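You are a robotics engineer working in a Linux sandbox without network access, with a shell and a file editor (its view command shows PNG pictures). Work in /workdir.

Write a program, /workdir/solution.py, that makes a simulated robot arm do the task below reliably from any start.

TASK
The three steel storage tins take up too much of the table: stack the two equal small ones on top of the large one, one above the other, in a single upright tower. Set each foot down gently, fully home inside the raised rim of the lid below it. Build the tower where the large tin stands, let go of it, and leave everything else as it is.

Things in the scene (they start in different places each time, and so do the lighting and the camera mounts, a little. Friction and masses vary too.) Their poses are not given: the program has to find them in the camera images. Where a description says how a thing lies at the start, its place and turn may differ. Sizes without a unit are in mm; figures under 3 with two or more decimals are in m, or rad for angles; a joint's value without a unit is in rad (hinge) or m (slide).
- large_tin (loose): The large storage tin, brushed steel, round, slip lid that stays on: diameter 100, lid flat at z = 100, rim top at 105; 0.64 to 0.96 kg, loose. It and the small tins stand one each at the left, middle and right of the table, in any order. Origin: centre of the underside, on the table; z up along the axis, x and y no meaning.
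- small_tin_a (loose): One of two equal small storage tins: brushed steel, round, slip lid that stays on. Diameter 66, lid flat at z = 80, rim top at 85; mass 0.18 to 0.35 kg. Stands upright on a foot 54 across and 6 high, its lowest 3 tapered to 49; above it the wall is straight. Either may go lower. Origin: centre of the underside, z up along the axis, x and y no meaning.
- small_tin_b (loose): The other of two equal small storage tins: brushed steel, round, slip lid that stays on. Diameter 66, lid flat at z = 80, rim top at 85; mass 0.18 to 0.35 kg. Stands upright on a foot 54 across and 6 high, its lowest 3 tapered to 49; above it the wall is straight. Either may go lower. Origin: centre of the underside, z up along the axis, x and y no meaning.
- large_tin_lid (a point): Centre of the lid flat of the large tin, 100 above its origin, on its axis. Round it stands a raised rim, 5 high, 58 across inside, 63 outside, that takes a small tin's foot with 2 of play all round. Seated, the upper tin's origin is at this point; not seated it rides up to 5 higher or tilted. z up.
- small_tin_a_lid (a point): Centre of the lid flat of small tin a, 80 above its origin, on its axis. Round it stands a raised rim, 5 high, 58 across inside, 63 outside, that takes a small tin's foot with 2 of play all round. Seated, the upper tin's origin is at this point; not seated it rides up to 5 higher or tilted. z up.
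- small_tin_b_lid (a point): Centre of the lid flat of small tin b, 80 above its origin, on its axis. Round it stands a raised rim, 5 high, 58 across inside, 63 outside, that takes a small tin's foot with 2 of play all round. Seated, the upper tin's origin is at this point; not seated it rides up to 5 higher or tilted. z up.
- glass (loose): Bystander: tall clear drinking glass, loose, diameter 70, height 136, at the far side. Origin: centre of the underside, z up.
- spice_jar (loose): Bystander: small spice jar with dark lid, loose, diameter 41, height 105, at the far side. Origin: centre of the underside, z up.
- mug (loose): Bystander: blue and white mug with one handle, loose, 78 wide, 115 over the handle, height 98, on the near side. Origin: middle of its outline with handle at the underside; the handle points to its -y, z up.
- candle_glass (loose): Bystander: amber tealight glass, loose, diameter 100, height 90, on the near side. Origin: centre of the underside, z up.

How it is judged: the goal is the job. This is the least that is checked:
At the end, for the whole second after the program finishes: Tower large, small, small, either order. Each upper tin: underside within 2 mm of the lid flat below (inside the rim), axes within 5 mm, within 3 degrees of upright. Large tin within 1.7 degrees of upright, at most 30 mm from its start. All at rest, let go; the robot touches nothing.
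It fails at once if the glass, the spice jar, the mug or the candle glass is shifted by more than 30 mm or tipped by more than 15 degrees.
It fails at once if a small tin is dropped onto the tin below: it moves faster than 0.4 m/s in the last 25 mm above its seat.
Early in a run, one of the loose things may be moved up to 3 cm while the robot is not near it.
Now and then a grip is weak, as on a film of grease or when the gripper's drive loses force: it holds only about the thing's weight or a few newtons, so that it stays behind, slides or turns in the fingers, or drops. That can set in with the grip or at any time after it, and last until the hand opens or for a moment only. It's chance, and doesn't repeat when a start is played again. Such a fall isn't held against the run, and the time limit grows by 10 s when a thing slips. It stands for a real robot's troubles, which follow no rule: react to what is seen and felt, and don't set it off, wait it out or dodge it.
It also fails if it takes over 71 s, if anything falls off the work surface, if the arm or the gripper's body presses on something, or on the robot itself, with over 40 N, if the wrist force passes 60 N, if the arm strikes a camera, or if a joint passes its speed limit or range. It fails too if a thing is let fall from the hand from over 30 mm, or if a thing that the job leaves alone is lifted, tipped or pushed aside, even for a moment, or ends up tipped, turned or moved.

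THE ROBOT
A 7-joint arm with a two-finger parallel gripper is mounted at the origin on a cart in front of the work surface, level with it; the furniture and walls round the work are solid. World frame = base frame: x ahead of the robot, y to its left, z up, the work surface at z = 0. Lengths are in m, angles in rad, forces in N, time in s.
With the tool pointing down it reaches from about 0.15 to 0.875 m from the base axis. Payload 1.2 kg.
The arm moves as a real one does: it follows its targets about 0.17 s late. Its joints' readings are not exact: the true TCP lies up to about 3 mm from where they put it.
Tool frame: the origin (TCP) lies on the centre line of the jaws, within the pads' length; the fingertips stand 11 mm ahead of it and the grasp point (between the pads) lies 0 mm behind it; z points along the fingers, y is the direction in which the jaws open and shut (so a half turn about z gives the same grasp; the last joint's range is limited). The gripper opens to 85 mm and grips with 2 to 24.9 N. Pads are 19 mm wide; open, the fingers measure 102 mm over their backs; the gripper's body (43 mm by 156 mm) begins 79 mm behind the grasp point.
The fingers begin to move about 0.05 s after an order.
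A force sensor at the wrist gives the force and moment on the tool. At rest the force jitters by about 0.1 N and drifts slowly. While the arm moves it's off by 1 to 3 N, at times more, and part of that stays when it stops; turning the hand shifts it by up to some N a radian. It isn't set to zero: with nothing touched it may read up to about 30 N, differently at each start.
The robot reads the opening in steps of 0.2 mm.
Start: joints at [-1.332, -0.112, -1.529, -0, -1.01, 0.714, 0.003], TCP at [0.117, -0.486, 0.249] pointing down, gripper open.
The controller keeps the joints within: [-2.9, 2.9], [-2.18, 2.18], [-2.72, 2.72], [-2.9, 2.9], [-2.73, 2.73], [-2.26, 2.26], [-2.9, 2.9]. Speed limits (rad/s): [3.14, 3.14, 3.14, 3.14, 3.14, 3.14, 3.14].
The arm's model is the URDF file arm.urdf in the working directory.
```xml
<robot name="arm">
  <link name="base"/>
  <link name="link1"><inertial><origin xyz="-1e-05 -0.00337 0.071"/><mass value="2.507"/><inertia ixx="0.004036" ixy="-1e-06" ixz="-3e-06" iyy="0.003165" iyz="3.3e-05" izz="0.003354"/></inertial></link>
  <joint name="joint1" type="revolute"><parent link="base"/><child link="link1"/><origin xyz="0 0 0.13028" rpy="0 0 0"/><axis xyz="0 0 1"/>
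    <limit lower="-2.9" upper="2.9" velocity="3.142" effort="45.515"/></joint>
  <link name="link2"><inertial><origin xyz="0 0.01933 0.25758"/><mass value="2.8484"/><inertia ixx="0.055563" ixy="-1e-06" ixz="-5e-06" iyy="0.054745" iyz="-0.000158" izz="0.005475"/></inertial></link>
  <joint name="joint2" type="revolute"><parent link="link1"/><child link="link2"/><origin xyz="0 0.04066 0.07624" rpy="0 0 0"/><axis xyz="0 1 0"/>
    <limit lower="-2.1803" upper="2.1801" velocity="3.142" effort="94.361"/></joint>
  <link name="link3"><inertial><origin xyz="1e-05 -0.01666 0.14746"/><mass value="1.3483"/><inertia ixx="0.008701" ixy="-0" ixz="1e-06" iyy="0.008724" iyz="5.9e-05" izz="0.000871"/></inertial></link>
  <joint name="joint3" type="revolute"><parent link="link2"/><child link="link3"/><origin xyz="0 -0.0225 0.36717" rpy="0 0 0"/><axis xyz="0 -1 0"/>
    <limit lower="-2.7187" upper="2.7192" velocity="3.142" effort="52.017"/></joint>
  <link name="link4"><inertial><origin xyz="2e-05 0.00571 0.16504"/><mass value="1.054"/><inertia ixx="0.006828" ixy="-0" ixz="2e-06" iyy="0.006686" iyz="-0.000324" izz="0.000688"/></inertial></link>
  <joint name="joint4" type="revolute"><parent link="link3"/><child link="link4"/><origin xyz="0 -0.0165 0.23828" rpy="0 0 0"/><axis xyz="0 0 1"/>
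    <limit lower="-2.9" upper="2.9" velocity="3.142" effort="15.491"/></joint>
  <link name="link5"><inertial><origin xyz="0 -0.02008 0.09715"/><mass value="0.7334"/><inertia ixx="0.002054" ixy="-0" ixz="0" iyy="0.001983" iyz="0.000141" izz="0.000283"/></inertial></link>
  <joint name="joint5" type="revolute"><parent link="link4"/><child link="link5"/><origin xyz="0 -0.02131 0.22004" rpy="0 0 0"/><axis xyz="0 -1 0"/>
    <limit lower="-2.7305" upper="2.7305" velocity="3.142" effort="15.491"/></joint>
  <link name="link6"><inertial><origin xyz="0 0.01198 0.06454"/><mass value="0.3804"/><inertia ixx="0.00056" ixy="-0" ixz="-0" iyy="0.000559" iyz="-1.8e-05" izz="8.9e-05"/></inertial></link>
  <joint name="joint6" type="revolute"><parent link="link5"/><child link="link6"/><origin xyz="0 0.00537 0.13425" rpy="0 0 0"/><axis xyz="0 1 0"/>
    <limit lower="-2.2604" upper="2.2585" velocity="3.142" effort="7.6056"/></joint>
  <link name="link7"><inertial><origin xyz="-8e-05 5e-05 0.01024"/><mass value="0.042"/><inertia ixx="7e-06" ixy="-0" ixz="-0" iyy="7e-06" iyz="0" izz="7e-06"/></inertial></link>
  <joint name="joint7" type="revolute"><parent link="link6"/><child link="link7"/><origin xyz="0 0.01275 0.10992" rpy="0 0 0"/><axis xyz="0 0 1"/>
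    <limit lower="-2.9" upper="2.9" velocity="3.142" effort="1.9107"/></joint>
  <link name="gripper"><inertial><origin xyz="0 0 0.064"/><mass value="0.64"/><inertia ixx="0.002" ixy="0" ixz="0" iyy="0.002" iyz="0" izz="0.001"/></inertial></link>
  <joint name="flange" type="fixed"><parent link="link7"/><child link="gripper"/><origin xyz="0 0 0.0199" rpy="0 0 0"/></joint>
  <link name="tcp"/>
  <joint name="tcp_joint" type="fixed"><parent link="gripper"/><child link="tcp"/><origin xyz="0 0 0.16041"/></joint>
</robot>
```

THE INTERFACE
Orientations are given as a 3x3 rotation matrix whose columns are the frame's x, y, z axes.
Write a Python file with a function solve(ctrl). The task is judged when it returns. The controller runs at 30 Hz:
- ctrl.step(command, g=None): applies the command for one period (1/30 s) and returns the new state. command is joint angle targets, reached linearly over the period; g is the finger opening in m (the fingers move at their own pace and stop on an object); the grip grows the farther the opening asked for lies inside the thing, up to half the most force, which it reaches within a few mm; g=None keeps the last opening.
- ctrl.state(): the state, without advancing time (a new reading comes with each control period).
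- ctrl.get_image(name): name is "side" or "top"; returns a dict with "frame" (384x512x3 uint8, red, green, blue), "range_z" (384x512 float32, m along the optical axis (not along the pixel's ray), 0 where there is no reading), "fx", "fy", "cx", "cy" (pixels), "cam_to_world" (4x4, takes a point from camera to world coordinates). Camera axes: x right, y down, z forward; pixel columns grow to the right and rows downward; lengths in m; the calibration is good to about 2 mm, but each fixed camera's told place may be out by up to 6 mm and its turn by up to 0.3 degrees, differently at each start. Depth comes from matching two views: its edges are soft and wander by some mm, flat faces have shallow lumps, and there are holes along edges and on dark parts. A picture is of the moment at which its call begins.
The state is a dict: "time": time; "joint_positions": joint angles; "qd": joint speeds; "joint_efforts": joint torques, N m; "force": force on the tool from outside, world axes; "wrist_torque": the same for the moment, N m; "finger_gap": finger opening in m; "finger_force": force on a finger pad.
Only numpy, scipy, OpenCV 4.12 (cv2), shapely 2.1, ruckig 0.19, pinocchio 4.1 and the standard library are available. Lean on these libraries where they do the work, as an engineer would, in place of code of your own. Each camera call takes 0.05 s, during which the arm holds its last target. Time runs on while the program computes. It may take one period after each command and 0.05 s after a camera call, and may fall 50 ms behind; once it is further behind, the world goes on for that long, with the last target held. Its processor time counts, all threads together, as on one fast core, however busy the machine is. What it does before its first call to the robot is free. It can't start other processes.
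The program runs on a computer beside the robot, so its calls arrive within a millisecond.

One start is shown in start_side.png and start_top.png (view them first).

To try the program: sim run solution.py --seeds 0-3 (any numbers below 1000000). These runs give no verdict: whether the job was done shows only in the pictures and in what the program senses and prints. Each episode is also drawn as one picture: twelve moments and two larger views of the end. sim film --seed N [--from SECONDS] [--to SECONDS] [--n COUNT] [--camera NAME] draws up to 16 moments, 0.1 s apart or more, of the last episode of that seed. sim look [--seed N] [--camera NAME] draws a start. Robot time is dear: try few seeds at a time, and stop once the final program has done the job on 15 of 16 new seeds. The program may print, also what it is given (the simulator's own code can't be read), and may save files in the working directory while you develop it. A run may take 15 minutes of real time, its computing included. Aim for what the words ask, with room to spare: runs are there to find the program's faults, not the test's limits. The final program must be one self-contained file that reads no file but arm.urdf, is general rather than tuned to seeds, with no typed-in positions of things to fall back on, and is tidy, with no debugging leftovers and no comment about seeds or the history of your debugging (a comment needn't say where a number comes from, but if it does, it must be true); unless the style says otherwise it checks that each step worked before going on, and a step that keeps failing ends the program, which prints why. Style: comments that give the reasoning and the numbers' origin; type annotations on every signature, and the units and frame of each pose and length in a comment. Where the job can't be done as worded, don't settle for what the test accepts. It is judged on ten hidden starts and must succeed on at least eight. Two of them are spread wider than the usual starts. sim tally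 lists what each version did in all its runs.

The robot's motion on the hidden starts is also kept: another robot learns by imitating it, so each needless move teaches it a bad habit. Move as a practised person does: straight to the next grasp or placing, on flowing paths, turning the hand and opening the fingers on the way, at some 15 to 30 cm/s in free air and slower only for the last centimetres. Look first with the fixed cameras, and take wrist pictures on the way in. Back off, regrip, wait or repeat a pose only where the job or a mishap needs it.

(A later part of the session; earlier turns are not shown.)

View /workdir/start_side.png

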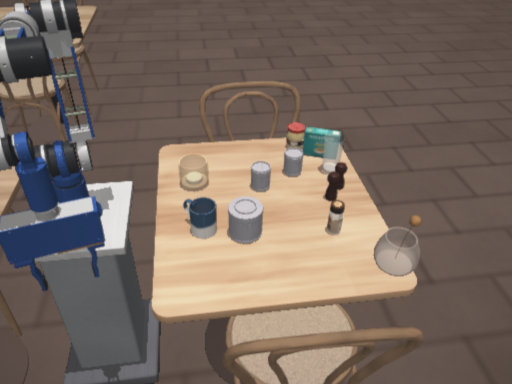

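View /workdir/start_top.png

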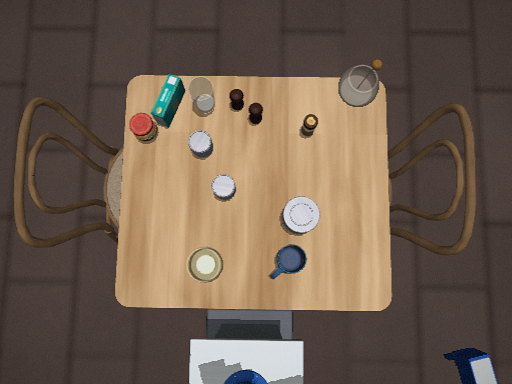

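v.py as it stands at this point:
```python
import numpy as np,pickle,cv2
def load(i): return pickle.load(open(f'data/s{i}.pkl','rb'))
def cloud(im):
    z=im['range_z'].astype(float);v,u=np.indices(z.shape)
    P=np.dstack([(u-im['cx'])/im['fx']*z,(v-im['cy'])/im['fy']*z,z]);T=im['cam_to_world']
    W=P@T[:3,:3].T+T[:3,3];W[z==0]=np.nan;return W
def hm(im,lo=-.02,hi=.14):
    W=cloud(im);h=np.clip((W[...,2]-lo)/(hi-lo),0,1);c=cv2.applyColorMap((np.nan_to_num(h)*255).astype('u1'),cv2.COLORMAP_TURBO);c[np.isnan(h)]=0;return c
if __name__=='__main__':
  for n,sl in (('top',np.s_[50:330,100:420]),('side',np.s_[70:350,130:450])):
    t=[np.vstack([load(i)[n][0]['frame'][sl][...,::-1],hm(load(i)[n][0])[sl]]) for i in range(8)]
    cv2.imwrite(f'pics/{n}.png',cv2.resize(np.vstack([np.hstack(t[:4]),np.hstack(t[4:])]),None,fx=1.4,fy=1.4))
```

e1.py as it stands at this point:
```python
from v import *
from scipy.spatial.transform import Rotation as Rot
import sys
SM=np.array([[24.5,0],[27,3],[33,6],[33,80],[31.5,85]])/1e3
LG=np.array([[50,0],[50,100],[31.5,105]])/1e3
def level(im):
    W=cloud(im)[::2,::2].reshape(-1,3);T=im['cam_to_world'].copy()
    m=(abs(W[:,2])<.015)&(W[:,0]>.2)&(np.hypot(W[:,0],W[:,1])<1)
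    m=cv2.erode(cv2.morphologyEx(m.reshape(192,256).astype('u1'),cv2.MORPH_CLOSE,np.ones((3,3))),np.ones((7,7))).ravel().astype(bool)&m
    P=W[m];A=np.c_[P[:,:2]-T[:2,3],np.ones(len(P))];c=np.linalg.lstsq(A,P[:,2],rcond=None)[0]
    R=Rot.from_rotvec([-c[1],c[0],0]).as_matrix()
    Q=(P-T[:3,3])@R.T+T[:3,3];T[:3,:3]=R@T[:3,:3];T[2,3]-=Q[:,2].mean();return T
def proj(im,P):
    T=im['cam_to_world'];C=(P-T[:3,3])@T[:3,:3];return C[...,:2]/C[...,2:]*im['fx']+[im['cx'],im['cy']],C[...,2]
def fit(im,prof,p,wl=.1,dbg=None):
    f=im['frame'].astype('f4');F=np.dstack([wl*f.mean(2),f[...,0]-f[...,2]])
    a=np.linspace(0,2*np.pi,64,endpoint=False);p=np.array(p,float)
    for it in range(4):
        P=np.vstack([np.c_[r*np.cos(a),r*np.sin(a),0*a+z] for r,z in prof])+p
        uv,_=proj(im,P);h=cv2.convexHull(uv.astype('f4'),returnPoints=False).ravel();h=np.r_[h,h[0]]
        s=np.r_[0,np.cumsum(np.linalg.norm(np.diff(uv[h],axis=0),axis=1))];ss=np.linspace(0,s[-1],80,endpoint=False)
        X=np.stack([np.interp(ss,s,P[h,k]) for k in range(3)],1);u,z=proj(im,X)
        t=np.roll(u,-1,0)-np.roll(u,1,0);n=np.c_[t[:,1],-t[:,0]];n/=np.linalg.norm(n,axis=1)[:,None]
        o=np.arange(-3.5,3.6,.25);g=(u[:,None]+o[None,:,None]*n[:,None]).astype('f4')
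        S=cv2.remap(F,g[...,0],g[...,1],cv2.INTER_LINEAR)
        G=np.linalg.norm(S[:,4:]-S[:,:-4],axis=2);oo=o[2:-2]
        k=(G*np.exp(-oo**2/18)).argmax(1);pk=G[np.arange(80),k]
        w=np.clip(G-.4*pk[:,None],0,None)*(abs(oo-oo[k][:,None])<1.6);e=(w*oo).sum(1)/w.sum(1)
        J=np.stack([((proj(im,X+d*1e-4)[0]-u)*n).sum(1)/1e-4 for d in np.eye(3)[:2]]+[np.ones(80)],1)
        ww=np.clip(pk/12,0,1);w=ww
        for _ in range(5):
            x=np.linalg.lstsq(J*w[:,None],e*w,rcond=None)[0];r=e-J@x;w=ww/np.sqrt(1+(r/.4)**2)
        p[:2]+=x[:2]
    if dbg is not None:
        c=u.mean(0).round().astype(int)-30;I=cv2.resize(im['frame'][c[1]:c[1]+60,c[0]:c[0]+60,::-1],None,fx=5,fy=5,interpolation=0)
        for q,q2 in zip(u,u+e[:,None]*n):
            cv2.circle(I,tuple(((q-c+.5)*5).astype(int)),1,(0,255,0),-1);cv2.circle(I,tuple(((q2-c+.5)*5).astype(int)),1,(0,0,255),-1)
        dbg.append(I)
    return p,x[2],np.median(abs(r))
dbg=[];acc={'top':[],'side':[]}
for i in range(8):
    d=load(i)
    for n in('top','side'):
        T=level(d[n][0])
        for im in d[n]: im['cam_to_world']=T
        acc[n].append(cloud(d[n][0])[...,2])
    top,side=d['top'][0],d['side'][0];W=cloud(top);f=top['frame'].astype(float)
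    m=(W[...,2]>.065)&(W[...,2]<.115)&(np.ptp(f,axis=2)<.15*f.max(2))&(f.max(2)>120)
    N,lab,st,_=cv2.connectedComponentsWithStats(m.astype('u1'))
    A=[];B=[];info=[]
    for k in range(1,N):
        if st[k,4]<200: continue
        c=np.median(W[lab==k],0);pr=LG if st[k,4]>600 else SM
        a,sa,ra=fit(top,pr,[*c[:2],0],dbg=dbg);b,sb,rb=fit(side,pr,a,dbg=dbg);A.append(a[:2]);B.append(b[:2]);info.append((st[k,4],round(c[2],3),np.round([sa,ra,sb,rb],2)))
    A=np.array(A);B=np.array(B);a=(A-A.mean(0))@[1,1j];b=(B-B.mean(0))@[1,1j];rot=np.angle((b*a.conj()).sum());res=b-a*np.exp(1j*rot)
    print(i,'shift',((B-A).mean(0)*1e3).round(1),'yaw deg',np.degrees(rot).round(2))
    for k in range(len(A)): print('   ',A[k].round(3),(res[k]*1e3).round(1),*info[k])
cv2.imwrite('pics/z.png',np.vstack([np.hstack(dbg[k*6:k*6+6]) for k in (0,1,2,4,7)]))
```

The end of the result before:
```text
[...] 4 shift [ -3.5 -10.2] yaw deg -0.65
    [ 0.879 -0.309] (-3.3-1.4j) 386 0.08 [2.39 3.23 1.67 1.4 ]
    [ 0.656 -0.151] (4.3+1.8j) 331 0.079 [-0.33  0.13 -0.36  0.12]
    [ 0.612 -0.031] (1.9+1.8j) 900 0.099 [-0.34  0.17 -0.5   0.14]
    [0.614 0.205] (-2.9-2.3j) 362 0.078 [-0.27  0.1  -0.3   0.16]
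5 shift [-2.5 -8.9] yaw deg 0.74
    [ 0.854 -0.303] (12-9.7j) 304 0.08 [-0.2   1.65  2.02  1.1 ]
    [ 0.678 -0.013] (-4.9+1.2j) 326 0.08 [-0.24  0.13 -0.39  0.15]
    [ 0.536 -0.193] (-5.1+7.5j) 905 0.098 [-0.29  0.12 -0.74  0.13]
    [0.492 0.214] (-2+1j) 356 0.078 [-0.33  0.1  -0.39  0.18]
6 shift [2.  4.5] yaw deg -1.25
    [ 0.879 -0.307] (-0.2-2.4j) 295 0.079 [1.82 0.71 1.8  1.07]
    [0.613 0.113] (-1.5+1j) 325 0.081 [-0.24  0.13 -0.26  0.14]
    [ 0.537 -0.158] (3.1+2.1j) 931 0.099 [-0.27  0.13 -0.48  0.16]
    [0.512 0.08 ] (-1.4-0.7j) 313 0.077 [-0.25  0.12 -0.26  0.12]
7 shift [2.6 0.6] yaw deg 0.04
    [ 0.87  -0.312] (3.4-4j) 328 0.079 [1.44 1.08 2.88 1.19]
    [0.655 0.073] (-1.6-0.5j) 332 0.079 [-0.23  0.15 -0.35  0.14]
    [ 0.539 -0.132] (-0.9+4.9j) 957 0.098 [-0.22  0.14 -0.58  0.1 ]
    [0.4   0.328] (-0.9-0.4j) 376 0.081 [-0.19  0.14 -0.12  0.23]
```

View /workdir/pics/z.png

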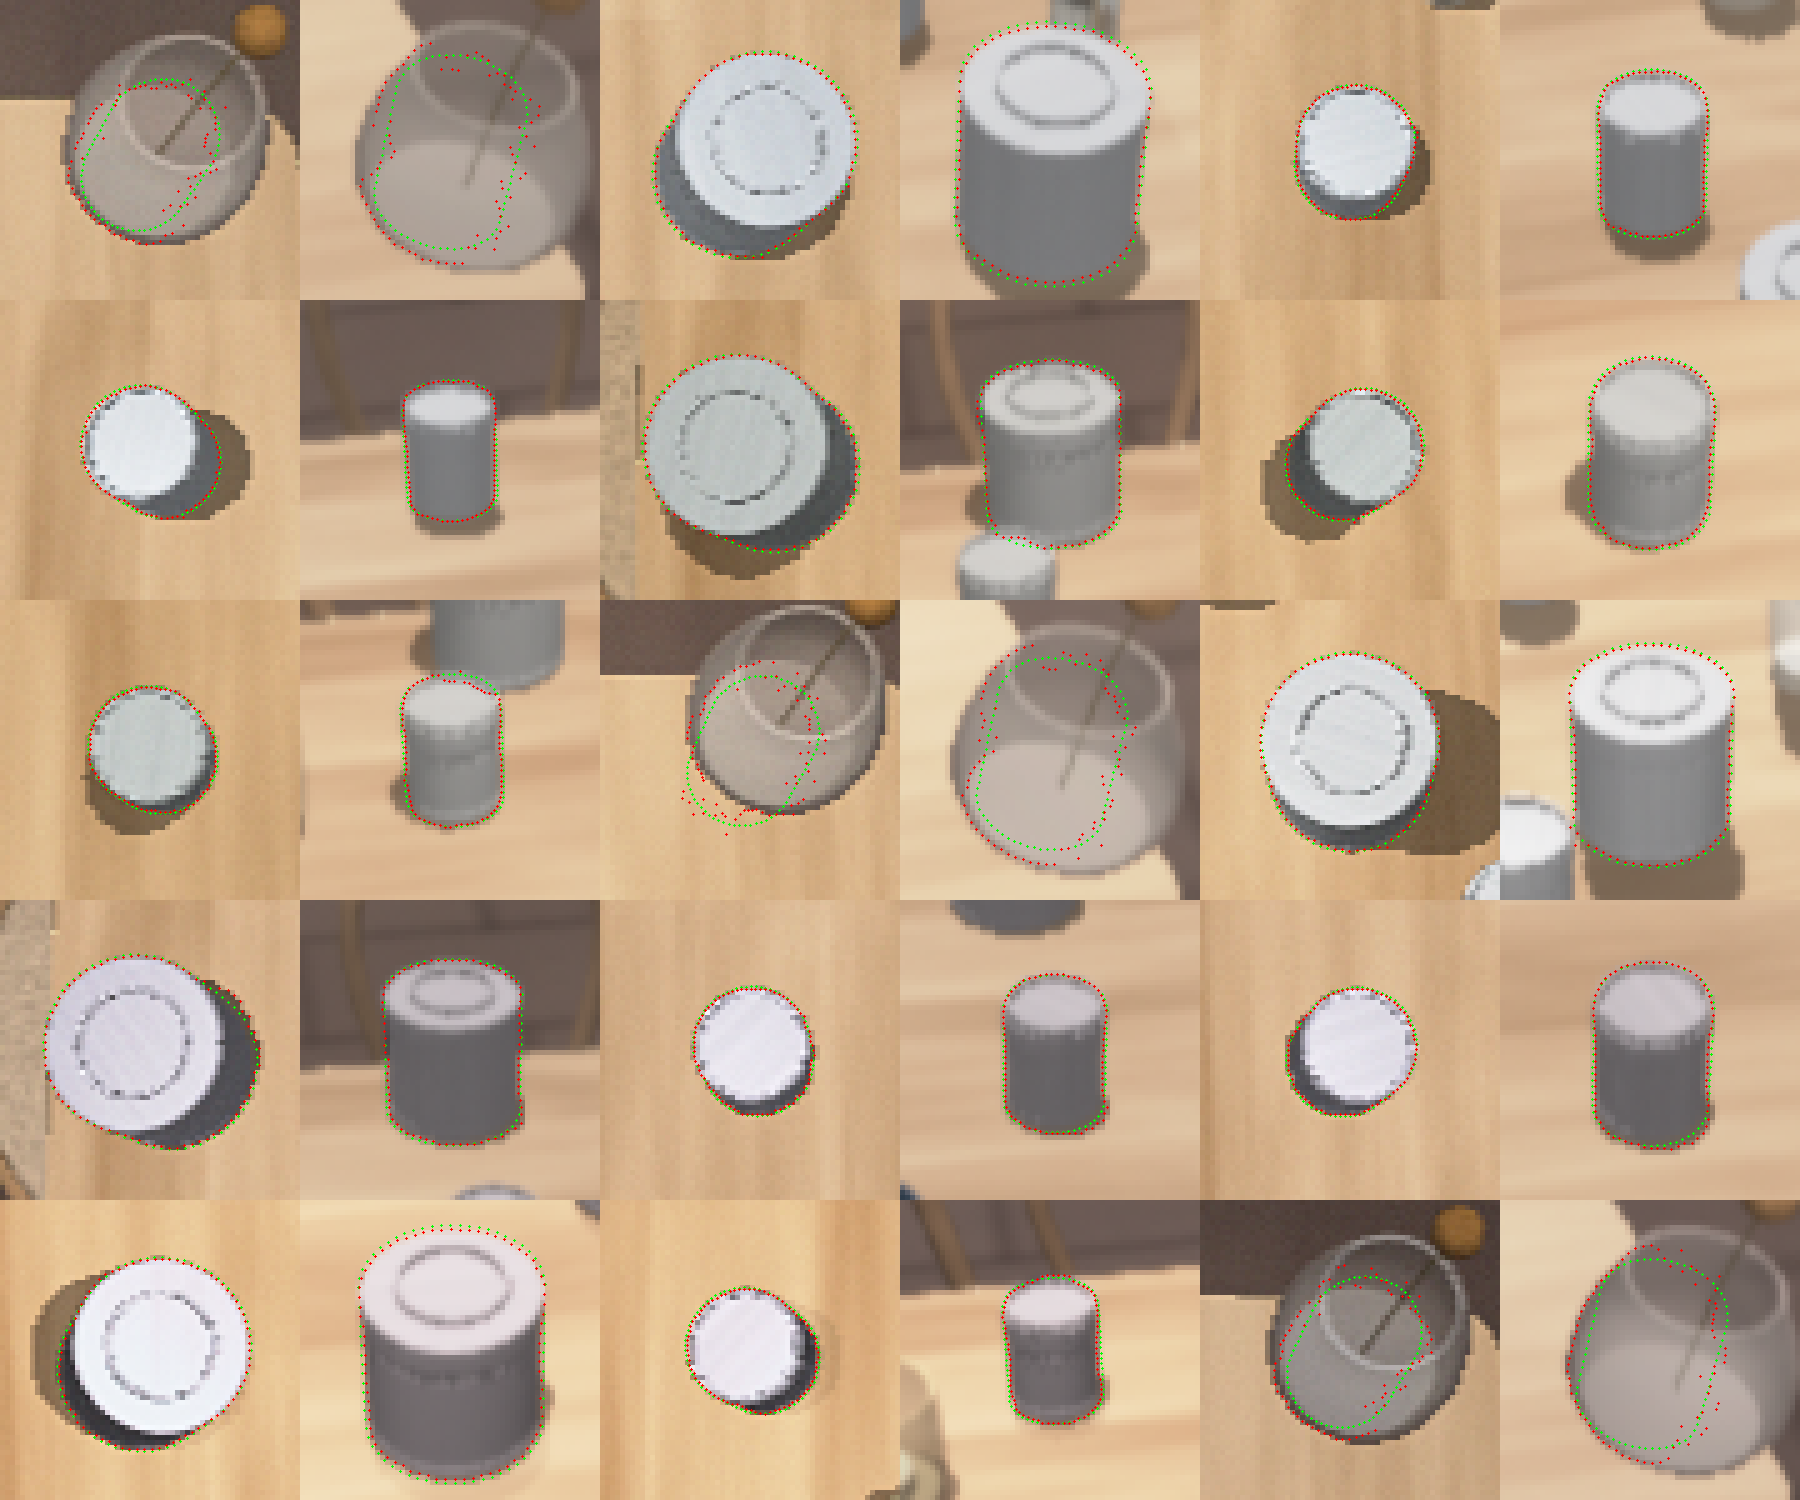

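```bash
cd /workdir; sed -i 's/^LG=.*/LG=np.array([[42,0],[49.5,float(sys.argv[1])],[50,100],[31.5,105]])\/1e3/; s/if st\[k,4\]<200: continue/if st[k,4]<200 or np.median(W[lab==k][:,0])>.82: continue/; s/\[33,6\]/[32.5,6]/' e1.py; python3 e1.py 6; python3 e1.py 4 | grep -E " (8|9)[0-9][0-9] "
```

```bash
cd /workdir; cat > k1.py <<'E'
import numpy as np,pinocchio as pin
m=pin.buildModelFromUrdf('arm.urdf');d=m.createData();f=m.getFrameId('tcp')
q0=np.array([-1.332,-0.112,-1.529,0,-1.01,0.714,0.003])
for q in (q0,np.array([-1.33232,-0.10792,-1.52946,0.00291,-1.01574,0.71123,0.00342])):
    pin.framesForwardKinematics(m,d,q);print(d.oMf[f])
def ik(p,R,q):
    for _ in range(300):
        pin.framesForwardKinematics(m,d,q);M=d.oMf[f];e=np.r_[p-M.translation,pin.log3(R@M.rotation.T)]
        J=pin.computeFrameJacobian(m,d,q,f,pin.LOCAL_WORLD_ALIGNED);Ji=np.linalg.pinv(J)
        q=q+.2*(Ji@e+(np.eye(7)-Ji@J)@((q0-q)*[0,1,1,1,1,1,0]))
    return q.round(2),np.linalg.norm(e).round(4),np.linalg.svd(J)[1][-1].round(3)
R=np.array([[0,1,0],[1,0,0],[0,0,-1.]])
pin.framesForwardKinematics(m,d,q0);R=d.oMf[f].rotation.copy()
for r in (.3,.4,.6,.75,.8,.85):
    for z in (.05,.23,.32): print(r,z,*ik(np.array([r,0,z]),R,q0))
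E
python3 k1.py; python3 -c "
import cv2
i=cv2.imread('start_side.png');cv2.imwrite('pics/z.png',cv2.resize(i[120:310,0:140],None,fx=5,fy=5,interpolation=2))"
```

View /workdir/pics/z.png

```text
0 shift [-7.1 -1.6] yaw deg 0.21
    [ 0.66  -0.251] (-0.1+0.3j) 902 0.101 [-0.14  0.14 -0.28  0.14]
    [ 0.608 -0.062] (0.1+0.5j) 352 0.078 [-0.09  0.14 -0.33  0.08]
    [0.575 0.271] -0.7j 399 0.08 [-0.12  0.12 -0.18  0.17]
1 shift [ 6.  -8.7] yaw deg -0.12
    [0.559 0.302] (0.2-0.3j) 981 0.099 [-0.14  0.12 -0.04  0.17]
    [ 0.568 -0.265] (-0.2+1.8j) 355 0.079 [-0.16  0.11 -0.33  0.12]
    [0.503 0.131] -1.5j 386 0.079 [-0.13  0.11 -0.26  0.17]
2 shift [-4.1  6.4] yaw deg 0.22
    [ 0.61  -0.021] (-0.2-0.5j) 907 0.1 [-0.04  0.18 -0.01  0.22]
    [0.579 0.262] (-0.1+0.2j) 330 0.079 [-0.15  0.11 -0.13  0.2 ]
    [ 0.51  -0.114] (0.2+0.3j) 373 0.079 [-0.02  0.12 -0.24  0.11]
3 shift [ 0.6 -0.8] yaw deg -0.13
    [0.557 0.304] (-0-0j) 879 0.099 [-0.08  0.15  0.09  0.28]
    [0.547 0.05 ] (0.1-0.4j) 354 0.077 [-0.13  0.11 -0.12  0.16]
    [ 0.544 -0.192] (-0+0.4j) 351 0.08 [-0.16  0.12 -0.06  0.23]
4 shift [ -1.4 -10.2] yaw deg 0.58
    [ 0.655 -0.151] (-0.1+1.6j) 331 0.079 [-0.24  0.11 -0.29  0.11]
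    [ 0.611 -0.031] (-0.1-0j) 900 0.099 [-0.18  0.12 -0.18  0.18]
    [0.614 0.205] (0.2-1.5j) 362 0.078 [-0.19  0.09 -0.24  0.13]
5 shift [-7.3 -8. ] yaw deg 0.32
    [ 0.678 -0.013] (-0.7-0.2j) 326 0.08 [-0.16  0.11 -0.34  0.14]
    [ 0.536 -0.192] (0.3+1.8j) 905 0.098 [-0.13  0.08 -0.25  0.15]
    [0.492 0.213] (0.4-1.6j) 356 0.078 [-0.25  0.1  -0.33  0.16]
6 shift [3.9 5.8] yaw deg -0.27
    [0.613 0.112] (0.2+0.2j) 325 0.081 [-0.17  0.11 -0.2   0.11]
    [ 0.537 -0.158] (-0-0.5j) 931 0.099 [-0.13  0.09 -0.07  0.14]
    [0.511 0.079] (-0.2+0.3j) 313 0.077 [-0.18  0.09 -0.2   0.1 ]
7 shift [1.4 0.6] yaw deg -0.01
    [0.655 0.073] (-0.2-0.7j) 332 0.079 [-0.16  0.11 -0.29  0.12]
    [ 0.539 -0.132] (0.2+1.1j) 957 0.098 [-0.08  0.11 -0.15  0.22]
    [0.4   0.327] -0.4j 376 0.081 [-0.12  0.14 -0.08  0.2 ]
    [ 0.66  -0.252] (-0.2+1j) 902 0.101 [-0.18  0.16 -0.39  0.1 ]
    [0.559 0.303] (0.2+0.3j) 981 0.099 [-0.17  0.1  -0.11  0.14]
    [ 0.61  -0.021] (-0.1+0.1j) 907 0.1 [-0.07  0.18 -0.14  0.17]
    [0.558 0.304] (-0+0.6j) 879 0.099 [-0.12  0.15  0.    0.26]
    [ 0.611 -0.031] (-0.1+0.6j) 900 0.099 [-0.21  0.12 -0.27  0.13]
    [ 0.536 -0.192] (0.3+2.4j) 905 0.098 [-0.16  0.08 -0.38  0.12]
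    [ 0.537 -0.158] (0.1+0.2j) 931 0.099 [-0.15  0.09 -0.18  0.08]
    [ 0.539 -0.132] (0.2+1.8j) 957 0.098 [-0.1   0.11 -0.28  0.15]
```

```text
  R =
   -0.233617     0.972329  0.000140182
    0.972328     0.233617 -0.000575836
-0.000592651  1.77796e-06           -1
  p =  0.116785 -0.486194  0.249963

  R =
 -0.233332   0.972396 0.00115906
  0.972372   0.233318 0.00740117
0.00692644 0.00285397  -0.999972
  p =  0.117427 -0.484573  0.247171

0.3 0.05 [ 0.01 -0.59 -2.26 -0.   -1.11  0.36  1.34] 0.0 0.193
0.3 0.23 [ 0.01 -0.63 -1.92 -0.   -1.24  0.61  1.34] 0.0 0.196
0.3 0.32 [ 0.01 -0.59 -1.72 -0.   -1.27  0.74  1.34] 0.0 0.197
0.4 0.05 [ 0.   -0.28 -2.06 -0.   -0.96  0.4   1.34] 0.0 0.25
0.4 0.23 [ 0.   -0.37 -1.76 -0.   -1.11  0.64  1.34] 0.0 0.259
0.4 0.32 [ 0.   -0.35 -1.57 -0.   -1.15  0.77  1.34] 0.0 0.254
0.6 0.05 [ 0.    0.24 -1.57 -0.   -0.8   0.53  1.34] 0.0 0.246
0.6 0.23 [ 0.    0.14 -1.33 -0.   -0.91  0.77  1.34] 0.0 0.229
0.6 0.32 [ 0.    0.14 -1.16 -0.   -0.93  0.91  1.34] 0.0 0.212
0.75 0.05 [ 0.    0.6  -1.12 -0.   -0.7   0.72  1.34] 0.0 0.2
0.75 0.23 [ 0.    0.53 -0.89 -0.   -0.74  0.99  1.34] 0.0 0.173
0.75 0.32 [ 0.    0.54 -0.71 -0.   -0.71  1.18  1.34] 0.0 0.149
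0.8 0.05 [ 0.    0.73 -0.94 -0.   -0.65  0.82  1.34] 0.0 0.176
0.8 0.23 [ 0.    0.68 -0.7  -0.   -0.65  1.11  1.34] 0.0 0.145
0.8 0.32 [ 0.    0.71 -0.52 -0.   -0.58  1.34  1.34] 0.0 0.115
0.85 0.05 [ 0.    0.88 -0.74 -0.   -0.57  0.95  1.34] 0.0 0.146
0.85 0.23 [ 0.    0.85 -0.48 -0.   -0.52  1.29  1.34] 0.0 0.107
0.85 0.32 [ 0.    0.92 -0.25 -0.   -0.35  1.61  1.34] 0.0 0.063
```

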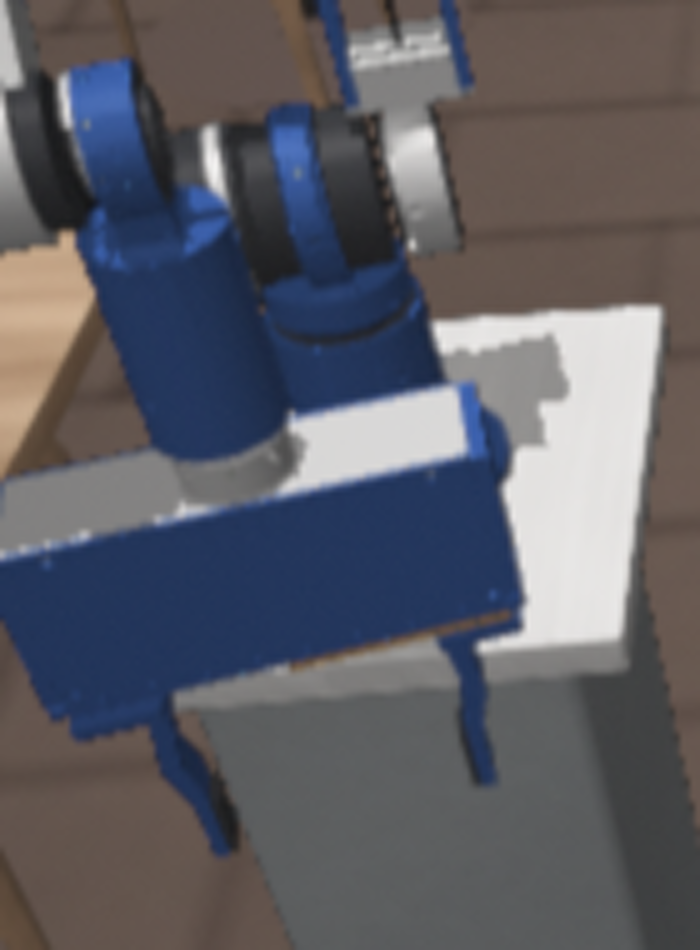

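```bash
cd /workdir; mkdir -p src logs; cat > src/a_head.py <<'E'
"""Stack the two small tins on the large one.

The top camera finds the tins, and their known outlines are fitted to the colour edges in both
cameras. Each small tin is taken from above and carried on one flowing arc. Just above the tower the
side camera measures it against the tin below, which cancels the errors of camera and arm, and the
last millimetres are done by feel.

Units are m, rad, s and N. Positions and directions are in the world (= base) frame unless a comment
says otherwise. A hand pose is [x, y, z, yaw, pitch]: the TCP, the heading of the line along which
the jaws close, and the turn about that line (0: fingers straight down).
"""
from __future__ import annotations

from collections import deque
from dataclasses import dataclass, replace
from typing import Any, Callable

import cv2
import numpy as np
import pinocchio as pin
import ruckig
from scipy.optimize import least_squares
from scipy.spatial import cKDTree
from scipy.spatial.transform import Rotation

Array = np.ndarray
UP = np.array([0.0, 0.0, 1.0])

# Sizes (m) from the task's description.
RIM_HEIGHT = 0.005
OPEN_GAP = 0.085
FINGERTIP = 0.011  # ahead of the TCP, along tool z
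FINGERS_HALF = np.array([0.0095, 0.051])  # half extent of the open fingers along tool x, y
BODY_HALF = np.array([0.0215, 0.078])  # the same for the gripper's body
BODY_BEHIND = 0.079  # from the TCP back to the body, along tool z
PERIOD = 1 / 30  # s
LAG = 0.17  # s, by which the arm trails its targets


@dataclass(frozen=True)
class Shape:
    """A tin as a body of revolution; m, in the tin's own frame."""

    radius: float
    lid: float  # height of the lid flat
    profile: tuple[tuple[float, float], ...]  # (radius, height) of the circles that span its outline


SMALL = Shape(0.033, 0.080, ((0.0245, 0.0), (0.027, 0.003), (0.0325, 0.006), (0.033, 0.080), (0.0315, 0.085)))
# The large tin's recessed foot, and the 0.5 mm by which both walls narrow, are fitted to pictures.
LARGE = Shape(0.050, 0.100, ((0.042, 0.0), (0.0495, 0.006), (0.050, 0.100), (0.0315, 0.105)))


@dataclass(frozen=True, eq=False)
class Tin:
    """A tin's pose: centre of its underside (m) and unit axis from foot to lid, world frame."""

    shape: Shape
    base: Array
    axis: Array

    @property
    def centre(self) -> Array:
        """Middle of the tin (m, world)."""
        return self.base + self.axis * (self.shape.lid + RIM_HEIGHT) / 2

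    @property
    def seat(self) -> Array:
        """Centre of the lid flat (m, world)."""
        return self.base + self.axis * self.shape.lid

    @property
    def tilt(self) -> float:
        """Angle from upright (rad)."""
        return float(np.arccos(np.clip(self.axis[2], -1, 1)))

    def moved(self, shift: Array) -> Tin:
        """The same tin, displaced by shift (m, world)."""
        return replace(self, base=self.base + shift)

    def circles(self, count: int) -> Array:
        """count points on each circle of the profile (m, world)."""
        across = np.linalg.svd(self.axis[None])[2][1:]
        angles = np.linspace(0, 2 * np.pi, count, endpoint=False)
        ring = np.c_[np.cos(angles), np.sin(angles)] @ across
        return np.vstack([self.base + r * ring + h * self.axis for r, h in self.shape.profile])


class Mishap(Exception):
    """A step did not work, and may be tried again."""


class GiveUp(Exception):
    """The job cannot go on."""


E
cat > src/b_see.py <<'E'
# ---------------------------------------------------------------------------------------- seeing

OUTLINE_SAMPLES = 80
GOOD_FIT = 0.6  # share of the visible outline that lies on an edge

# How far a fit may plausibly move a tin: x, y, z (m) and turns about x, y, z (rad), world axes.
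STANDING = np.array([0.02, 0.02, 0, 0, 0, 0])
LYING = np.array([0.02, 0.02, 0, 0, 0, 0.5])


class View:
    """One picture, with the camera's pose (4x4, camera to world, m) after the given correction."""

    def __init__(self, image: dict[str, Any], correction: Array) -> None:
        self.rgb = image["frame"].astype(np.float32)
        self.depth = image["range_z"]
        self.focal = np.array([image["fx"], image["fy"]])
        self.principal = np.array([image["cx"], image["cy"]])
        self.told_pose = np.array(image["cam_to_world"])
        self.correct(correction)
        # Red minus blue tells steel from wood in light and shadow alike. Brightness counts a tenth,
        # enough for steel against steel, too little for a shadow's edge to win.
        red, green, blue = cv2.split(self.rgb)
        self.colour = cv2.merge([0.1 * green, red - blue])

    def correct(self, correction: Array) -> None:
        """Shift (m) and turn (rotation vector, rad) the told camera pose, both in world axes."""
        self.origin = self.told_pose[:3, 3] + correction[:3]
        self.rotation = pin.exp3(correction[3:]) @ self.told_pose[:3, :3]

    def project(self, points: Array) -> Array:
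        """Pixels (column, row) of world points (m)."""
        local = (points - self.origin) @ self.rotation
        return local[..., :2] / local[..., 2:] * self.focal + self.principal

    def cloud(self) -> Array:
        """World point (m) of every second pixel each way; NaN where there is no reading."""
        rows, columns = np.indices(self.depth.shape)[:, ::2, ::2]
        depth = np.where(self.depth > 0, self.depth, np.nan)[::2, ::2, None]
        rays = np.dstack([(np.dstack([columns, rows]) - self.principal) / self.focal, np.ones(rows.shape)])
        return (rays * depth) @ self.rotation.T + self.origin

    def outline(self, tin: Tin) -> tuple[Array, Array, Array]:
        """Even samples of a tin's silhouette: world points (m), pixels, outward image normals."""
        points = tin.circles(48)
        pixels = self.project(points)
        hull = cv2.convexHull(pixels.astype(np.float32), returnPoints=False).ravel()
        hull = np.r_[hull, hull[0]]
        run = np.r_[0, np.cumsum(np.linalg.norm(np.diff(pixels[hull], axis=0), axis=1))]
        even = np.linspace(0, run[-1], OUTLINE_SAMPLES, endpoint=False)
        points = np.stack([np.interp(even, run, points[hull, k]) for k in range(3)], axis=1)
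        pixels = self.project(points)
        normals = (np.roll(pixels, -1, 0) - np.roll(pixels, 1, 0))[:, ::-1] * [1, -1]
        return points, pixels, normals / np.linalg.norm(normals, axis=1, keepdims=True)

    def unhidden(self, points: Array) -> Array:
        """Which world points (m) have nothing more than 5 cm in front of them."""
        seen = sample(self.depth, self.project(points)[None], cv2.INTER_NEAREST)[0]
        return (seen == 0) | (seen > (points - self.origin) @ self.rotation[:, 2] - 0.05)

    def contrast(self, pixels: Array, normals: Array) -> Array:
        """Change of colour over one pixel along the normals."""
        change = sample(self.colour, pixels + normals / 2) - sample(self.colour, pixels - normals / 2)
        return np.hypot(change[..., 0], change[..., 1])

    def edges(self, pixels: Array, normals: Array) -> tuple[Array, Array]:
        """Offset (pixels) of the best edge within 3 pixels along each normal, and its weight, 0 to 1."""
        steps = np.arange(-3, 3.1, 0.25)
        contrast = self.contrast(pixels[:, None] + steps[:, None] * normals[:, None], normals[:, None])
        best = (contrast * np.exp(-steps ** 2 / 12)).argmax(axis=1)
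        peak = contrast[np.arange(len(best)), best]
        mass = np.clip(contrast - 0.4 * peak[:, None], 1e-6, None) * (abs(steps - steps[best, None]) < 1.6)
        return mass @ steps / mass.sum(axis=1), np.clip(peak / 8, 0, 1)


def sample(image: Array, pixels: Array, mode: int = cv2.INTER_LINEAR) -> Array:
    """Image values at a two-dimensional array of (column, row) pixels."""
    return cv2.remap(image, pixels.astype(np.float32), None, mode)


def fit_tin(views: list[View], guess: Tin, freedom: Array) -> tuple[Tin, float]:
    """Pull a tin's outline onto the colour edges; returns it and the share of it that found one.

    freedom is as STANDING. A last unknown lets the outline swell by a fraction of a pixel, as blur
    makes it do.
    """
    scale = np.r_[freedom, 0.2]
    tin, state, support = guess, np.zeros(7), 0.0
    for tolerance in (2.0, 1.2, 0.7, 0.5):  # pixels; an edge further off than this is something else's
        rows, offsets, weights, visible = [], [], [], 0
        for view in views:
            points, pixels, normals = view.outline(tin)
            offset, weight = view.edges(pixels, normals)
            unhidden = view.unhidden(points)
            axes = np.eye(3)[:, None] + np.zeros_like(points)
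            motions = np.concatenate([axes, np.cross(axes, points - tin.centre)])
            slopes = ((view.project(points + 1e-4 * motions) - pixels) * normals).sum(axis=2).T / 1e-4
            rows.append(np.c_[slopes, np.ones(len(points))] * scale)
            offsets.append(offset - state[6] * scale[6])
            weights.append(weight * unhidden)
            visible += unhidden.sum()
        jacobian, offset, weight = np.vstack(rows), np.concatenate(offsets), np.concatenate(weights)
        step = np.zeros(7)
        for _ in range(3):
            trust = weight / (1 + ((offset - jacobian @ step) / tolerance) ** 2) ** 2
            step = np.linalg.solve((jacobian.T * trust) @ jacobian + np.eye(7), (jacobian.T * trust) @ offset - state)
        state += step
        turn = pin.exp3((state * scale)[3:6])
        tin = Tin(guess.shape, guess.centre + (state * scale)[:3] + turn @ (guess.base - guess.centre), turn @ guess.axis)
        # A tin that is mostly hidden must not pass on the strength of a few samples.
        support = weight @ (abs(offset - jacobian @ step) < 0.6) / max(visible, 0.6 * len(weight))
    return tin, float(support)


def search_tin(view: View, guess: Tin, shifts: Array) -> Tin:
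    """The guess, moved by that one of the shifts (m, world) which puts most of its outline on edges."""
    _, pixels, normals = view.outline(guess)
    moves = view.project(guess.centre + shifts) - view.project(guess.centre)
    score = np.minimum(view.contrast(pixels + moves[:, None], normals), 12).sum(axis=1)
    return guess.moved(shifts[score.argmax()])


def track_tin(views: list[View], tin: Tin) -> Tin | None:
    """Find a standing tin again within 4 cm of where it was (things may be moved by 3 cm)."""
    best = fit_tin(views, tin, STANDING)
    if best[1] < 0.75:
        shifts = np.mgrid[-0.04:0.04:33j, -0.04:0.04:27j, 0:0:1j].reshape(3, -1).T
        fits = [fit_tin(views, search_tin(view, tin, shifts), STANDING) for view in views]
        best = max([best] + fits, key=lambda fit: fit[1])
    return best[0] if best[1] > GOOD_FIT else None


def grey_blobs(top: View) -> list[Array]:
    """World points (m) of each patch of colourless surface at the height of a tin's top."""
    cloud = top.cloud()
    red, green, blue = cv2.split(top.rgb[::2, ::2])
    grey = (abs(red - blue) < 0.16 * green + 6) & (abs(red - green) < 0.16 * green + 6)
    mask = grey & (cloud[..., 2] > 0.045) & (cloud[..., 2] < 0.12)
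    count, labels, stats, _ = cv2.connectedComponentsWithStats(mask.astype(np.uint8))
    # A small lid covers about 100 of these points.
    return [cloud[labels == k] for k in range(1, count) if stats[k, cv2.CC_STAT_AREA] > 45]


def find_standing(top: View) -> list[tuple[Tin, float]]:
    """The tins that stand on the table, with the support of each fit, best first."""
    found = []
    shifts = np.mgrid[-0.012:0.012:9j, -0.012:0.012:9j, 0:0:1j].reshape(3, -1).T
    for blob in grey_blobs(top):
        height = np.percentile(blob[:, 2], 70)
        shape = min((SMALL, LARGE), key=lambda s: abs(s.lid - height))
        middle = blob[blob[:, 2] > height - 0.012].mean(axis=0) * [1, 1, 0]
        found.append(fit_tin([top], search_tin(top, Tin(shape, middle, UP), shifts), STANDING))
    return sorted((fit for fit in found if fit[1] > GOOD_FIT), key=lambda fit: -fit[1])


def table_points(view: View) -> Array:
    """World points (m) of the bare table top, away from the soft edges of the depth image."""
    cloud = view.cloud()
    flat = abs(cloud[..., 2]) < 0.02
    closed = cv2.morphologyEx(flat.astype(np.uint8), cv2.MORPH_CLOSE, np.ones((3, 3)))
    _, labels, stats, _ = cv2.connectedComponentsWithStats(cv2.erode(closed, np.ones((7, 7))))
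    if len(stats) < 2:
        raise GiveUp("the table is not in view")
    return cloud[flat & (labels == 1 + stats[1:, cv2.CC_STAT_AREA].argmax())]


def calibrate(views: list[View], sightings: list[list[Tin]]) -> Array:
    """Correct the views so that the table lies at z = 0 and all agree on where the tins stand.

    Each sighting is one tin as fitted in every view. Returns a correction (see View.correct) per
    view. An error that the cameras share cannot be seen here; it cancels between pick and place.
    """
    tables = [(table_points(view)[::7] - view.origin) @ view.rotation for view in views]
    rays = [np.reshape([(tins[k].centre - view.origin) @ view.rotation for tins in sightings], (-1, 3))
            for k, view in enumerate(views)]
    heights = np.array([tins[0].centre[2] for tins in sightings])
    spread = np.repeat([0.0035, 0.003], 3)  # standard deviations of errors of up to 6 mm and 0.3 degrees

    def residuals(state: Array) -> Array:
        parts, places = [state], []
        for view, correction, table, ray in zip(views, state.reshape(-1, 6) * spread, tables, rays):
            view.correct(correction)
            # The lumps in the depth leave the table as a whole uncertain by some 0.3 mm.
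            parts.append((table @ view.rotation[2] + view.origin[2]) / (0.0003 * np.sqrt(len(table))))
            ray = ray @ view.rotation.T
            places.append(view.origin[:2] + ray[:, :2] * ((heights - view.origin[2]) / ray[:, 2])[:, None])
        return np.concatenate(parts + [np.diff(places, axis=0).ravel() / 0.0005])

    state = least_squares(residuals, np.zeros(6 * len(views)), method="lm", ftol=1e-3).x
    residuals(state)
    return state.reshape(-1, 6) * spread


E
cat > src/c_arm.py <<'E'
# ---------------------------------------------------------------------------------------- moving

CRUISE = 0.27  # m/s in free air
TURN_RADIUS = 0.2  # m; counts a turn of the hand as a length, so that CRUISE is 1.35 rad/s


def hand_rotation(yaw: float, pitch: float) -> Array:
    """The tool frame's axes in the world, for a hand pose's angles (rad)."""
    down = np.array([[0.0, 1, 0], [1, 0, 0], [0, 0, -1]])
    return pin.rpy.rpyToMatrix(float(pitch), 0.0, float(yaw)) @ down


class Stroke:
    """A straight, jerk-limited change of the hand pose (m, rad), from rest to rest.

    Strokes that overlap in time add up, which rounds the corners between them and lets a
    correction be blended into a move under way.
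    """

    def __init__(self, change: Array, speed: float = CRUISE) -> None:
        self.change = change
        self.length = max(float(np.linalg.norm(change[:3])), TURN_RADIUS * abs(change[3:]).max(), 1e-6)
        limits = ruckig.InputParameter(1)
        limits.current_position, limits.target_position = [0.0], [self.length]
        limits.max_velocity, limits.max_acceleration, limits.max_jerk = [speed], [0.9], [6.0]
        self.profile = ruckig.Trajectory(1)
        ruckig.Ruckig(1).calculate(limits, self.profile)
        self.duration = self.profile.duration

    def share(self, time: float) -> float:
        """How much of the change is done, time s after the start."""
        return self.profile.at_time(min(max(time, 0.0), self.duration))[0][0] / self.length

    def table(self) -> tuple[Array, Array]:
        """Times (s) along the stroke and the shares done by then."""
        times = np.linspace(0, self.duration, 50)
        return times, np.array([self.share(time) for time in times])


def shift(offset: Array) -> Array:
    """The change of hand pose that moves it by offset (m, world) without turning it."""
    return np.r_[offset, 0.0, 0.0]


class Arm:
    """Plays strokes on the robot and keeps its latest readings."""

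    def __init__(self, ctrl: Any) -> None:
        self.model = pin.buildModelFromUrdf("arm.urdf")
        self.data = self.model.createData()
        self.frame = self.model.getFrameId("tcp")
        self.ctrl = ctrl
        self.state = ctrl.state()
        self.joints = np.array(self.state["joint_positions"])
        self.posture = self.joints.copy()
        jaws = self.placement(self.joints).rotation[:, 1]
        self.goal = np.r_[self.tcp, np.arctan2(jaws[1], jaws[0]), 0.0]  # hand pose when all strokes are done
        self.strokes: list[tuple[float, Stroke]] = []  # with their start times on self.clock
        self.clock = 0.0  # s; stands still during camera calls, so that the targets never jump
        self.opening = OPEN_GAP
        self.wrenches: deque[Array] = deque(maxlen=4)

    def placement(self, joints: Array) -> pin.SE3:
        """The tool frame in the world at the given joint angles."""
        pin.framesForwardKinematics(self.model, self.data, joints)
        return self.data.oMf[self.frame].copy()

    @property
    def tcp(self) -> Array:
        """Where the joint readings put the TCP (m, world)."""
        return self.placement(np.array(self.state["joint_positions"])).translation.copy()

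    @property
    def target(self) -> Array:
        """The hand pose that is commanded at this moment."""
        return self.goal - sum((1 - stroke.share(self.clock - start)) * stroke.change for start, stroke in self.strokes)

    @property
    def wrench(self) -> Array:
        """Wrist force (N) and moment (N m) in world axes, averaged over the last periods."""
        return np.mean(self.wrenches, axis=0)

    def solve_joints(self, pose: Array) -> Array:
        """Joint angles for a hand pose close to the last; the spare freedom keeps the start's posture."""
        joints, rotation = self.joints, hand_rotation(*pose[3:])
        for _ in range(3):
            now = self.placement(joints)
            error = np.r_[pose[:3] - now.translation, pin.log3(rotation @ now.rotation.T)]
            jacobian = pin.computeFrameJacobian(self.model, self.data, joints, self.frame, pin.LOCAL_WORLD_ALIGNED)
            drift = 0.03 * (self.posture - joints) * [0, 1, 1, 1, 1, 1, 0]
            joints = joints + drift + jacobian.T @ np.linalg.solve(jacobian @ jacobian.T + 1e-5 * np.eye(6),
                                                                   error - jacobian @ drift)
        too_fast = abs(joints - self.joints) > 0.9 * self.model.velocityLimit * PERIOD
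        too_far = abs(joints) > self.model.upperPositionLimit - 0.02
        if too_fast.any() or too_far.any():
            raise GiveUp(f"the hand pose {pose.round(3)} is out of reach")
        return joints

    def add(self, stroke: Stroke, delay: float = 0.0) -> None:
        """Start a stroke delay s from now, on top of those under way."""
        self.strokes.append((self.clock + delay, stroke))
        self.goal = self.goal + stroke.change

    def halt(self) -> None:
        """Drop all strokes and stay where the hand is, not where its target has run ahead to."""
        self.goal = np.r_[self.tcp, self.target[3:]]
        self.strokes = []

    def tick(self) -> None:
        """Run one control period."""
        self.clock += PERIOD
        self.strokes = [(start, stroke) for start, stroke in self.strokes if self.clock < start + stroke.duration]
        self.joints = self.solve_joints(self.target)
        self.state = self.ctrl.step(self.joints, self.opening)
        self.wrenches.append(np.r_[self.state["force"], self.state["wrist_torque"]])

    def time_left(self) -> float:
        """Seconds until the last stroke ends."""
        return max((start + stroke.duration - self.clock for start, stroke in self.strokes), default=0.0)

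    def run(self, until: Callable[[], bool] = lambda: False, extra: float = 0.0) -> bool:
        """Play the strokes and extra s more; stops early, and returns True, once until() holds."""
        for _ in range(int(np.ceil((self.time_left() + extra) / PERIOD))):
            self.tick()
            if until():
                return True
        return False

    def arc_to(self, pose: Array, obstacles: Array, headroom: float) -> None:
        """Plan up, across and down to a hand pose, overlapping the three as far as obstacles allow.

        Whenever the hand is between the two upright ends of its path, the TCP stays headroom (m)
        above all obstacle points (m, world) within 9 cm: the open fingers' half width, the 3 cm
        that a thing may have been moved, and a margin.
        """
        start = self.goal
        across = Stroke((pose - start) * [1, 1, 0, 1, 1])
        times, shares = across.table()
        between = np.minimum(shares, 1 - shares) * across.length > 0.003
        times, places = times[between], start[:2] + shares[between, None] * across.change[:2]
        near = cKDTree(obstacles[:, :2]).query_ball_point(places, 0.09)
        floor = np.array([obstacles[k, 2].max(initial=0.0) for k in near]) + headroom
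        top = max(start[2], pose[2], floor.max(initial=0.0) + 0.012)
        up, down = Stroke(shift((top - start[2]) * UP)), Stroke(shift((pose[2] - top) * UP))
        up_times, up_shares = up.table()
        down_times, down_shares = down.table()
        risen = np.interp((floor - start[2]) / up.length, up_shares, up_times)
        sunk = np.interp((top - floor) / down.length, down_shares, down_times)
        set_off = (risen - times).max(initial=0.0)
        self.add(up)
        self.add(across, set_off)
        self.add(down, max(set_off + (times - sunk).max(initial=0.0), up.duration - 0.15))


E
cat > src/x_test.py <<'E'
def solve(ctrl):
    arm=Arm(ctrl)
    top,side=[View(ctrl.get_image(n),np.zeros(6)) for n in('top','side')]
    calibrate([top,side],[])
    tins=[t for t,s in find_standing(top)]
    cor=calibrate([top,side],[[t,track_tin([side],t)] for t in tins])
    tins=[track_tin([top,side],t) for t in tins];print(tins,ctrl.state()['time'])
    L=[t for t in tins if t.shape is LARGE][0];S=[t for t in tins if t.shape is SMALL][0]
    obs=np.vstack([t.circles(16) for t in tins])
    arm.arc_to(np.r_[S.base[:2],.055,-.2,0],obs,.04);arm.run(extra=.2)
    arm.opening=.055;arm.run(extra=.7);ctrl.get_image('side');ctrl.get_image('top')
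    arm.arc_to(np.r_[L.base[:2],.055+.115,-.2,0],L.circles(16),.08);arm.run(extra=.3);ctrl.get_image('side');ctrl.get_image('top')
    h=arm.goal.copy()
    for off in ([0,0],[.004,0],[-.004,0],[.009,0],[0,.004],[0,-.004],[0,.009],[0,-.009]):
        arm.add(Stroke(h+np.r_[off,0,0,0]-arm.goal));arm.run(extra=.3);w0=arm.wrench
        arm.add(Stroke(shift(-.022*UP),.02));arm.run(lambda:arm.state['force'][2]-w0[2]>4,.3)
        arm.goal=arm.target;arm.strokes=[];arm.run(extra=.4);print(off,round(arm.state['time'],2),(arm.tcp-h[:3]).round(4),(arm.goal-h).round(4)[:3],(arm.wrench-w0).round(2));ctrl.get_image('side')
        arm.add(Stroke(shift((h[2]-arm.goal[2])*UP)));arm.run()
E
cat > src/z_log.py <<'E'

_solve=solve
class _Log:
    def __init__(s,c): s.c=c;s.st=[];s.im=[]
    def step(s,q,g=None):
        r=s.c.step(q,g);s.st.append(dict(r,cmd=np.array(q),g=g));return r
    def state(s): return s.c.state()
    def get_image(s,n):
        st=s.c.state();r=s.c.get_image(n);s.im.append((n,st,r));return r
def solve(ctrl):
    import pickle
    l=_Log(ctrl)
    try: _solve(l)
    finally:
        k=int(abs(l.im[0][2]['cam_to_world'][0,3])*1e7)%10000;print('log',k,'t',round(ctrl.state()['time'],2));pickle.dump((l.st,l.im),open(f'/workdir/logs/{k}.pkl','wb'))
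E
cat src/[abc]_*.py > lib.py; cat > e2.py <<'E'
from lib import *
import v,time
for i in range(8):
    d=v.load(i);t0=time.process_time()
    top,side=[View(d[n][0],np.zeros(6)) for n in('top','side')]
    calibrate([top,side],[]);f=find_standing(top);tins=[t for t,s in f]
    cor=calibrate([top,side],[[t,track_tin([side],t)] for t in tins]);t1=time.process_time()
    print(i,round(t1-t0,3),(cor*1e3).round(1).tolist())
    for t,s in f:
        t=track_tin([top,side],t);a,sa=fit_tin([top],t,STANDING);b,sb=fit_tin([side],t,STANDING)
        t1=time.process_time();e=[track_tin([side],t.moved(.03*np.array([np.cos(k),np.sin(k),0]))) for k in range(6)];t1=time.process_time()-t1
        print('  ',t.shape.lid,t.base.round(4),((a.base-b.base)*1e3).round(1),round(sa,2),round(sb,2),[None if x is None else float(np.linalg.norm(x.base-b.base).round(4)) for x in e],round(t1/6,3))
E
OMP_NUM_THREADS=1 python3 e2.py
```

```text
0 0.083 [[-2.0, -0.5, 0.1, -0.2, -0.9, 0.7], [2.0, 0.5, -0.5, -0.0, -2.3, -2.2]]
   0.08 [0.5719 0.2706 0.    ] [0.1 0.2 0. ] 0.99 1.0 [0.0, 0.0002, 0.0002, 0.0, 0.0002, 0.0] 0.005
   0.1 [ 0.6572 -0.2517  0.    ] [0.1 0.1 0. ] 0.97 1.0 [0.0, 0.0, 0.0, 0.0, 0.0, 0.0] 0.007
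   0.08 [ 0.6048 -0.0626  0.    ] [-0.1 -0.3  0. ] 0.96 1.0 [0.0, 0.0001, 0.0006, 0.0, 0.0, 0.0] 0.006
1 0.057 [[1.3, -3.1, 4.1, -2.4, -1.2, -0.9], [-1.3, 3.1, -2.0, 3.1, 0.2, 1.9]]
   0.1 [0.5604 0.2999 0.    ] [-0.2 -0.3  0. ] 1.0 0.96 [0.0, 0.0004, 0.0002, 0.0, 0.0003, 0.0003] 0.004
   0.08 [0.5035 0.128  0.    ] [0.  1.1 0. ] 1.0 0.86 [0.0, 0.0002, 0.0002, 0.0, 0.0002, 0.0002] 0.004
   0.08 [ 0.5682 -0.2669  0.    ] [ 0.1 -0.5  0. ] 0.99 1.0 [0.0, 0.0, 0.0, 0.0, 0.0, 0.0] 0.007
2 0.05 [[-0.9, 2.2, 2.1, -0.1, 0.1, 1.4], [0.9, -2.2, 5.0, -3.5, 2.0, -2.1]]
   0.08 [ 0.5108 -0.11    0.    ] [-0.3 -0.3  0. ] 1.0 0.96 [0.0, 0.0003, 0.0, 0.0, 0.0, 0.0004] 0.006
   0.08 [0.5787 0.2661 0.    ] [ 0.2 -0.4  0. ] 0.99 1.0 [0.0, 0.0002, 0.0002, 0.0, 0.0002, 0.0002] 0.004
   0.1 [ 0.6103 -0.0171  0.    ] [0.2 0.6 0. ] 0.99 0.91 [0.0, 0.0002, 0.0, 0.0, 0.0003, 0.0002] 0.005
3 0.046 [[0.3, 0.2, -6.0, 3.5, -1.2, -0.8], [-0.3, -0.2, 1.2, 3.4, 1.0, 1.0]]
   0.08 [0.5472 0.0501 0.    ] [-0.1  0.5  0. ] 1.0 0.93 [0.0001, 0.0004, 0.0004, 0.0, 0.0003, 0.0003] 0.004
   0.08 [ 0.5432 -0.1922  0.    ] [ 0.1 -0.4  0. ] 1.0 0.88 [0.0, 0.0005, 0.0, 0.0, 0.0013, 0.0018] 0.005
   0.1 [0.5573 0.3037 0.    ] [ 0.  -0.1  0. ] 0.86 0.89 [0.0, 0.0004, 0.0006, 0.0, 0.0004, 0.0005] 0.004
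4 0.052 [[1.2, -3.0, 3.8, -0.9, -2.5, 3.6], [-1.2, 3.0, -0.3, -0.2, -1.4, -2.6]]
   0.08 [ 0.656  -0.1534  0.    ] [-0.2 -0.6  0. ] 1.0 0.95 [0.0, 0.0, 0.0, 0.0, 0.0009, 0.0] 0.008
   0.08 [0.6128 0.202  0.    ] [0.2 0.3 0. ] 1.0 0.99 [0.0, 0.0002, 0.0004, 0.0, 0.0004, 0.0] 0.006
   0.1 [ 0.6114 -0.0341  0.    ] [-0.   0.6  0. ] 0.99 0.94 [0.0, 0.0, 0.0, 0.0001, 0.0002, 0.0003] 0.006
5 0.048 [[-2.0, -2.2, 4.4, -0.2, -1.6, 1.1], [2.0, 2.2, -5.9, 0.2, 1.9, -2.7]]
   0.1 [ 0.5342 -0.1947  0.    ] [-0.3 -0.6  0. ] 1.0 0.94 [0.0, 0.0, 0.0, 0.0, 0.0, 0.0] 0.008
   0.08 [0.4901 0.2103 0.    ] [-0.1  0.6  0. ] 1.0 0.86 [0.0, 0.0003, 0.0003, 0.0, 0.0003, 0.0002] 0.004
   0.08 [ 0.6758 -0.0157  0.    ] [0.5 0.1 0. ] 1.0 0.95 [0.0, 0.0, 0.0, 0.0, 0.0001, 0.0001] 0.006
6 0.047 [[0.9, 2.7, -4.6, 1.9, 0.6, -1.5], [-0.9, -2.7, 4.3, -1.8, 2.9, 2.2]]
   0.08 [0.6134 0.1149 0.    ] [-0.3 -0.1  0. ] 1.0 1.0 [0.0, 0.0002, 0.0, 0.0, 0.0002, 0.0002] 0.005
   0.1 [ 0.5372 -0.1553  0.    ] [0.1 0.1 0. ] 1.0 1.0 [0.0, 0.0001, 0.0, 0.0, 0.0, 0.0008] 0.006
   0.08 [0.512  0.0821 0.    ] [ 0.1 -0.2  0. ] 1.0 1.0 [0.0, 0.0002, 0.0002, 0.0, 0.0001, 0.0001] 0.004
7 0.051 [[-0.0, 1.4, -1.0, -1.4, 4.0, -0.2], [0.0, -1.4, -0.3, 0.6, -0.6, 0.2]]
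   0.08 [0.6568 0.0736 0.    ] [0.  0.6 0. ] 1.0 1.0 [0.0, 0.0001, 0.0001, 0.0, 0.0001, 0.0001] 0.004
   0.08 [0.4018 0.3286 0.    ] [ 0.1 -0.   0. ] 1.0 0.95 [0.0, 0.0002, 0.0003, 0.0, 0.0002, 0.0003] 0.004
   0.1 [ 0.5405 -0.1308  0.    ] [-0.1 -0.6  0. ] 0.99 0.94 [0.0, 0.0001, 0.0026, 0.0, 0.0, 0.0] 0.006
```

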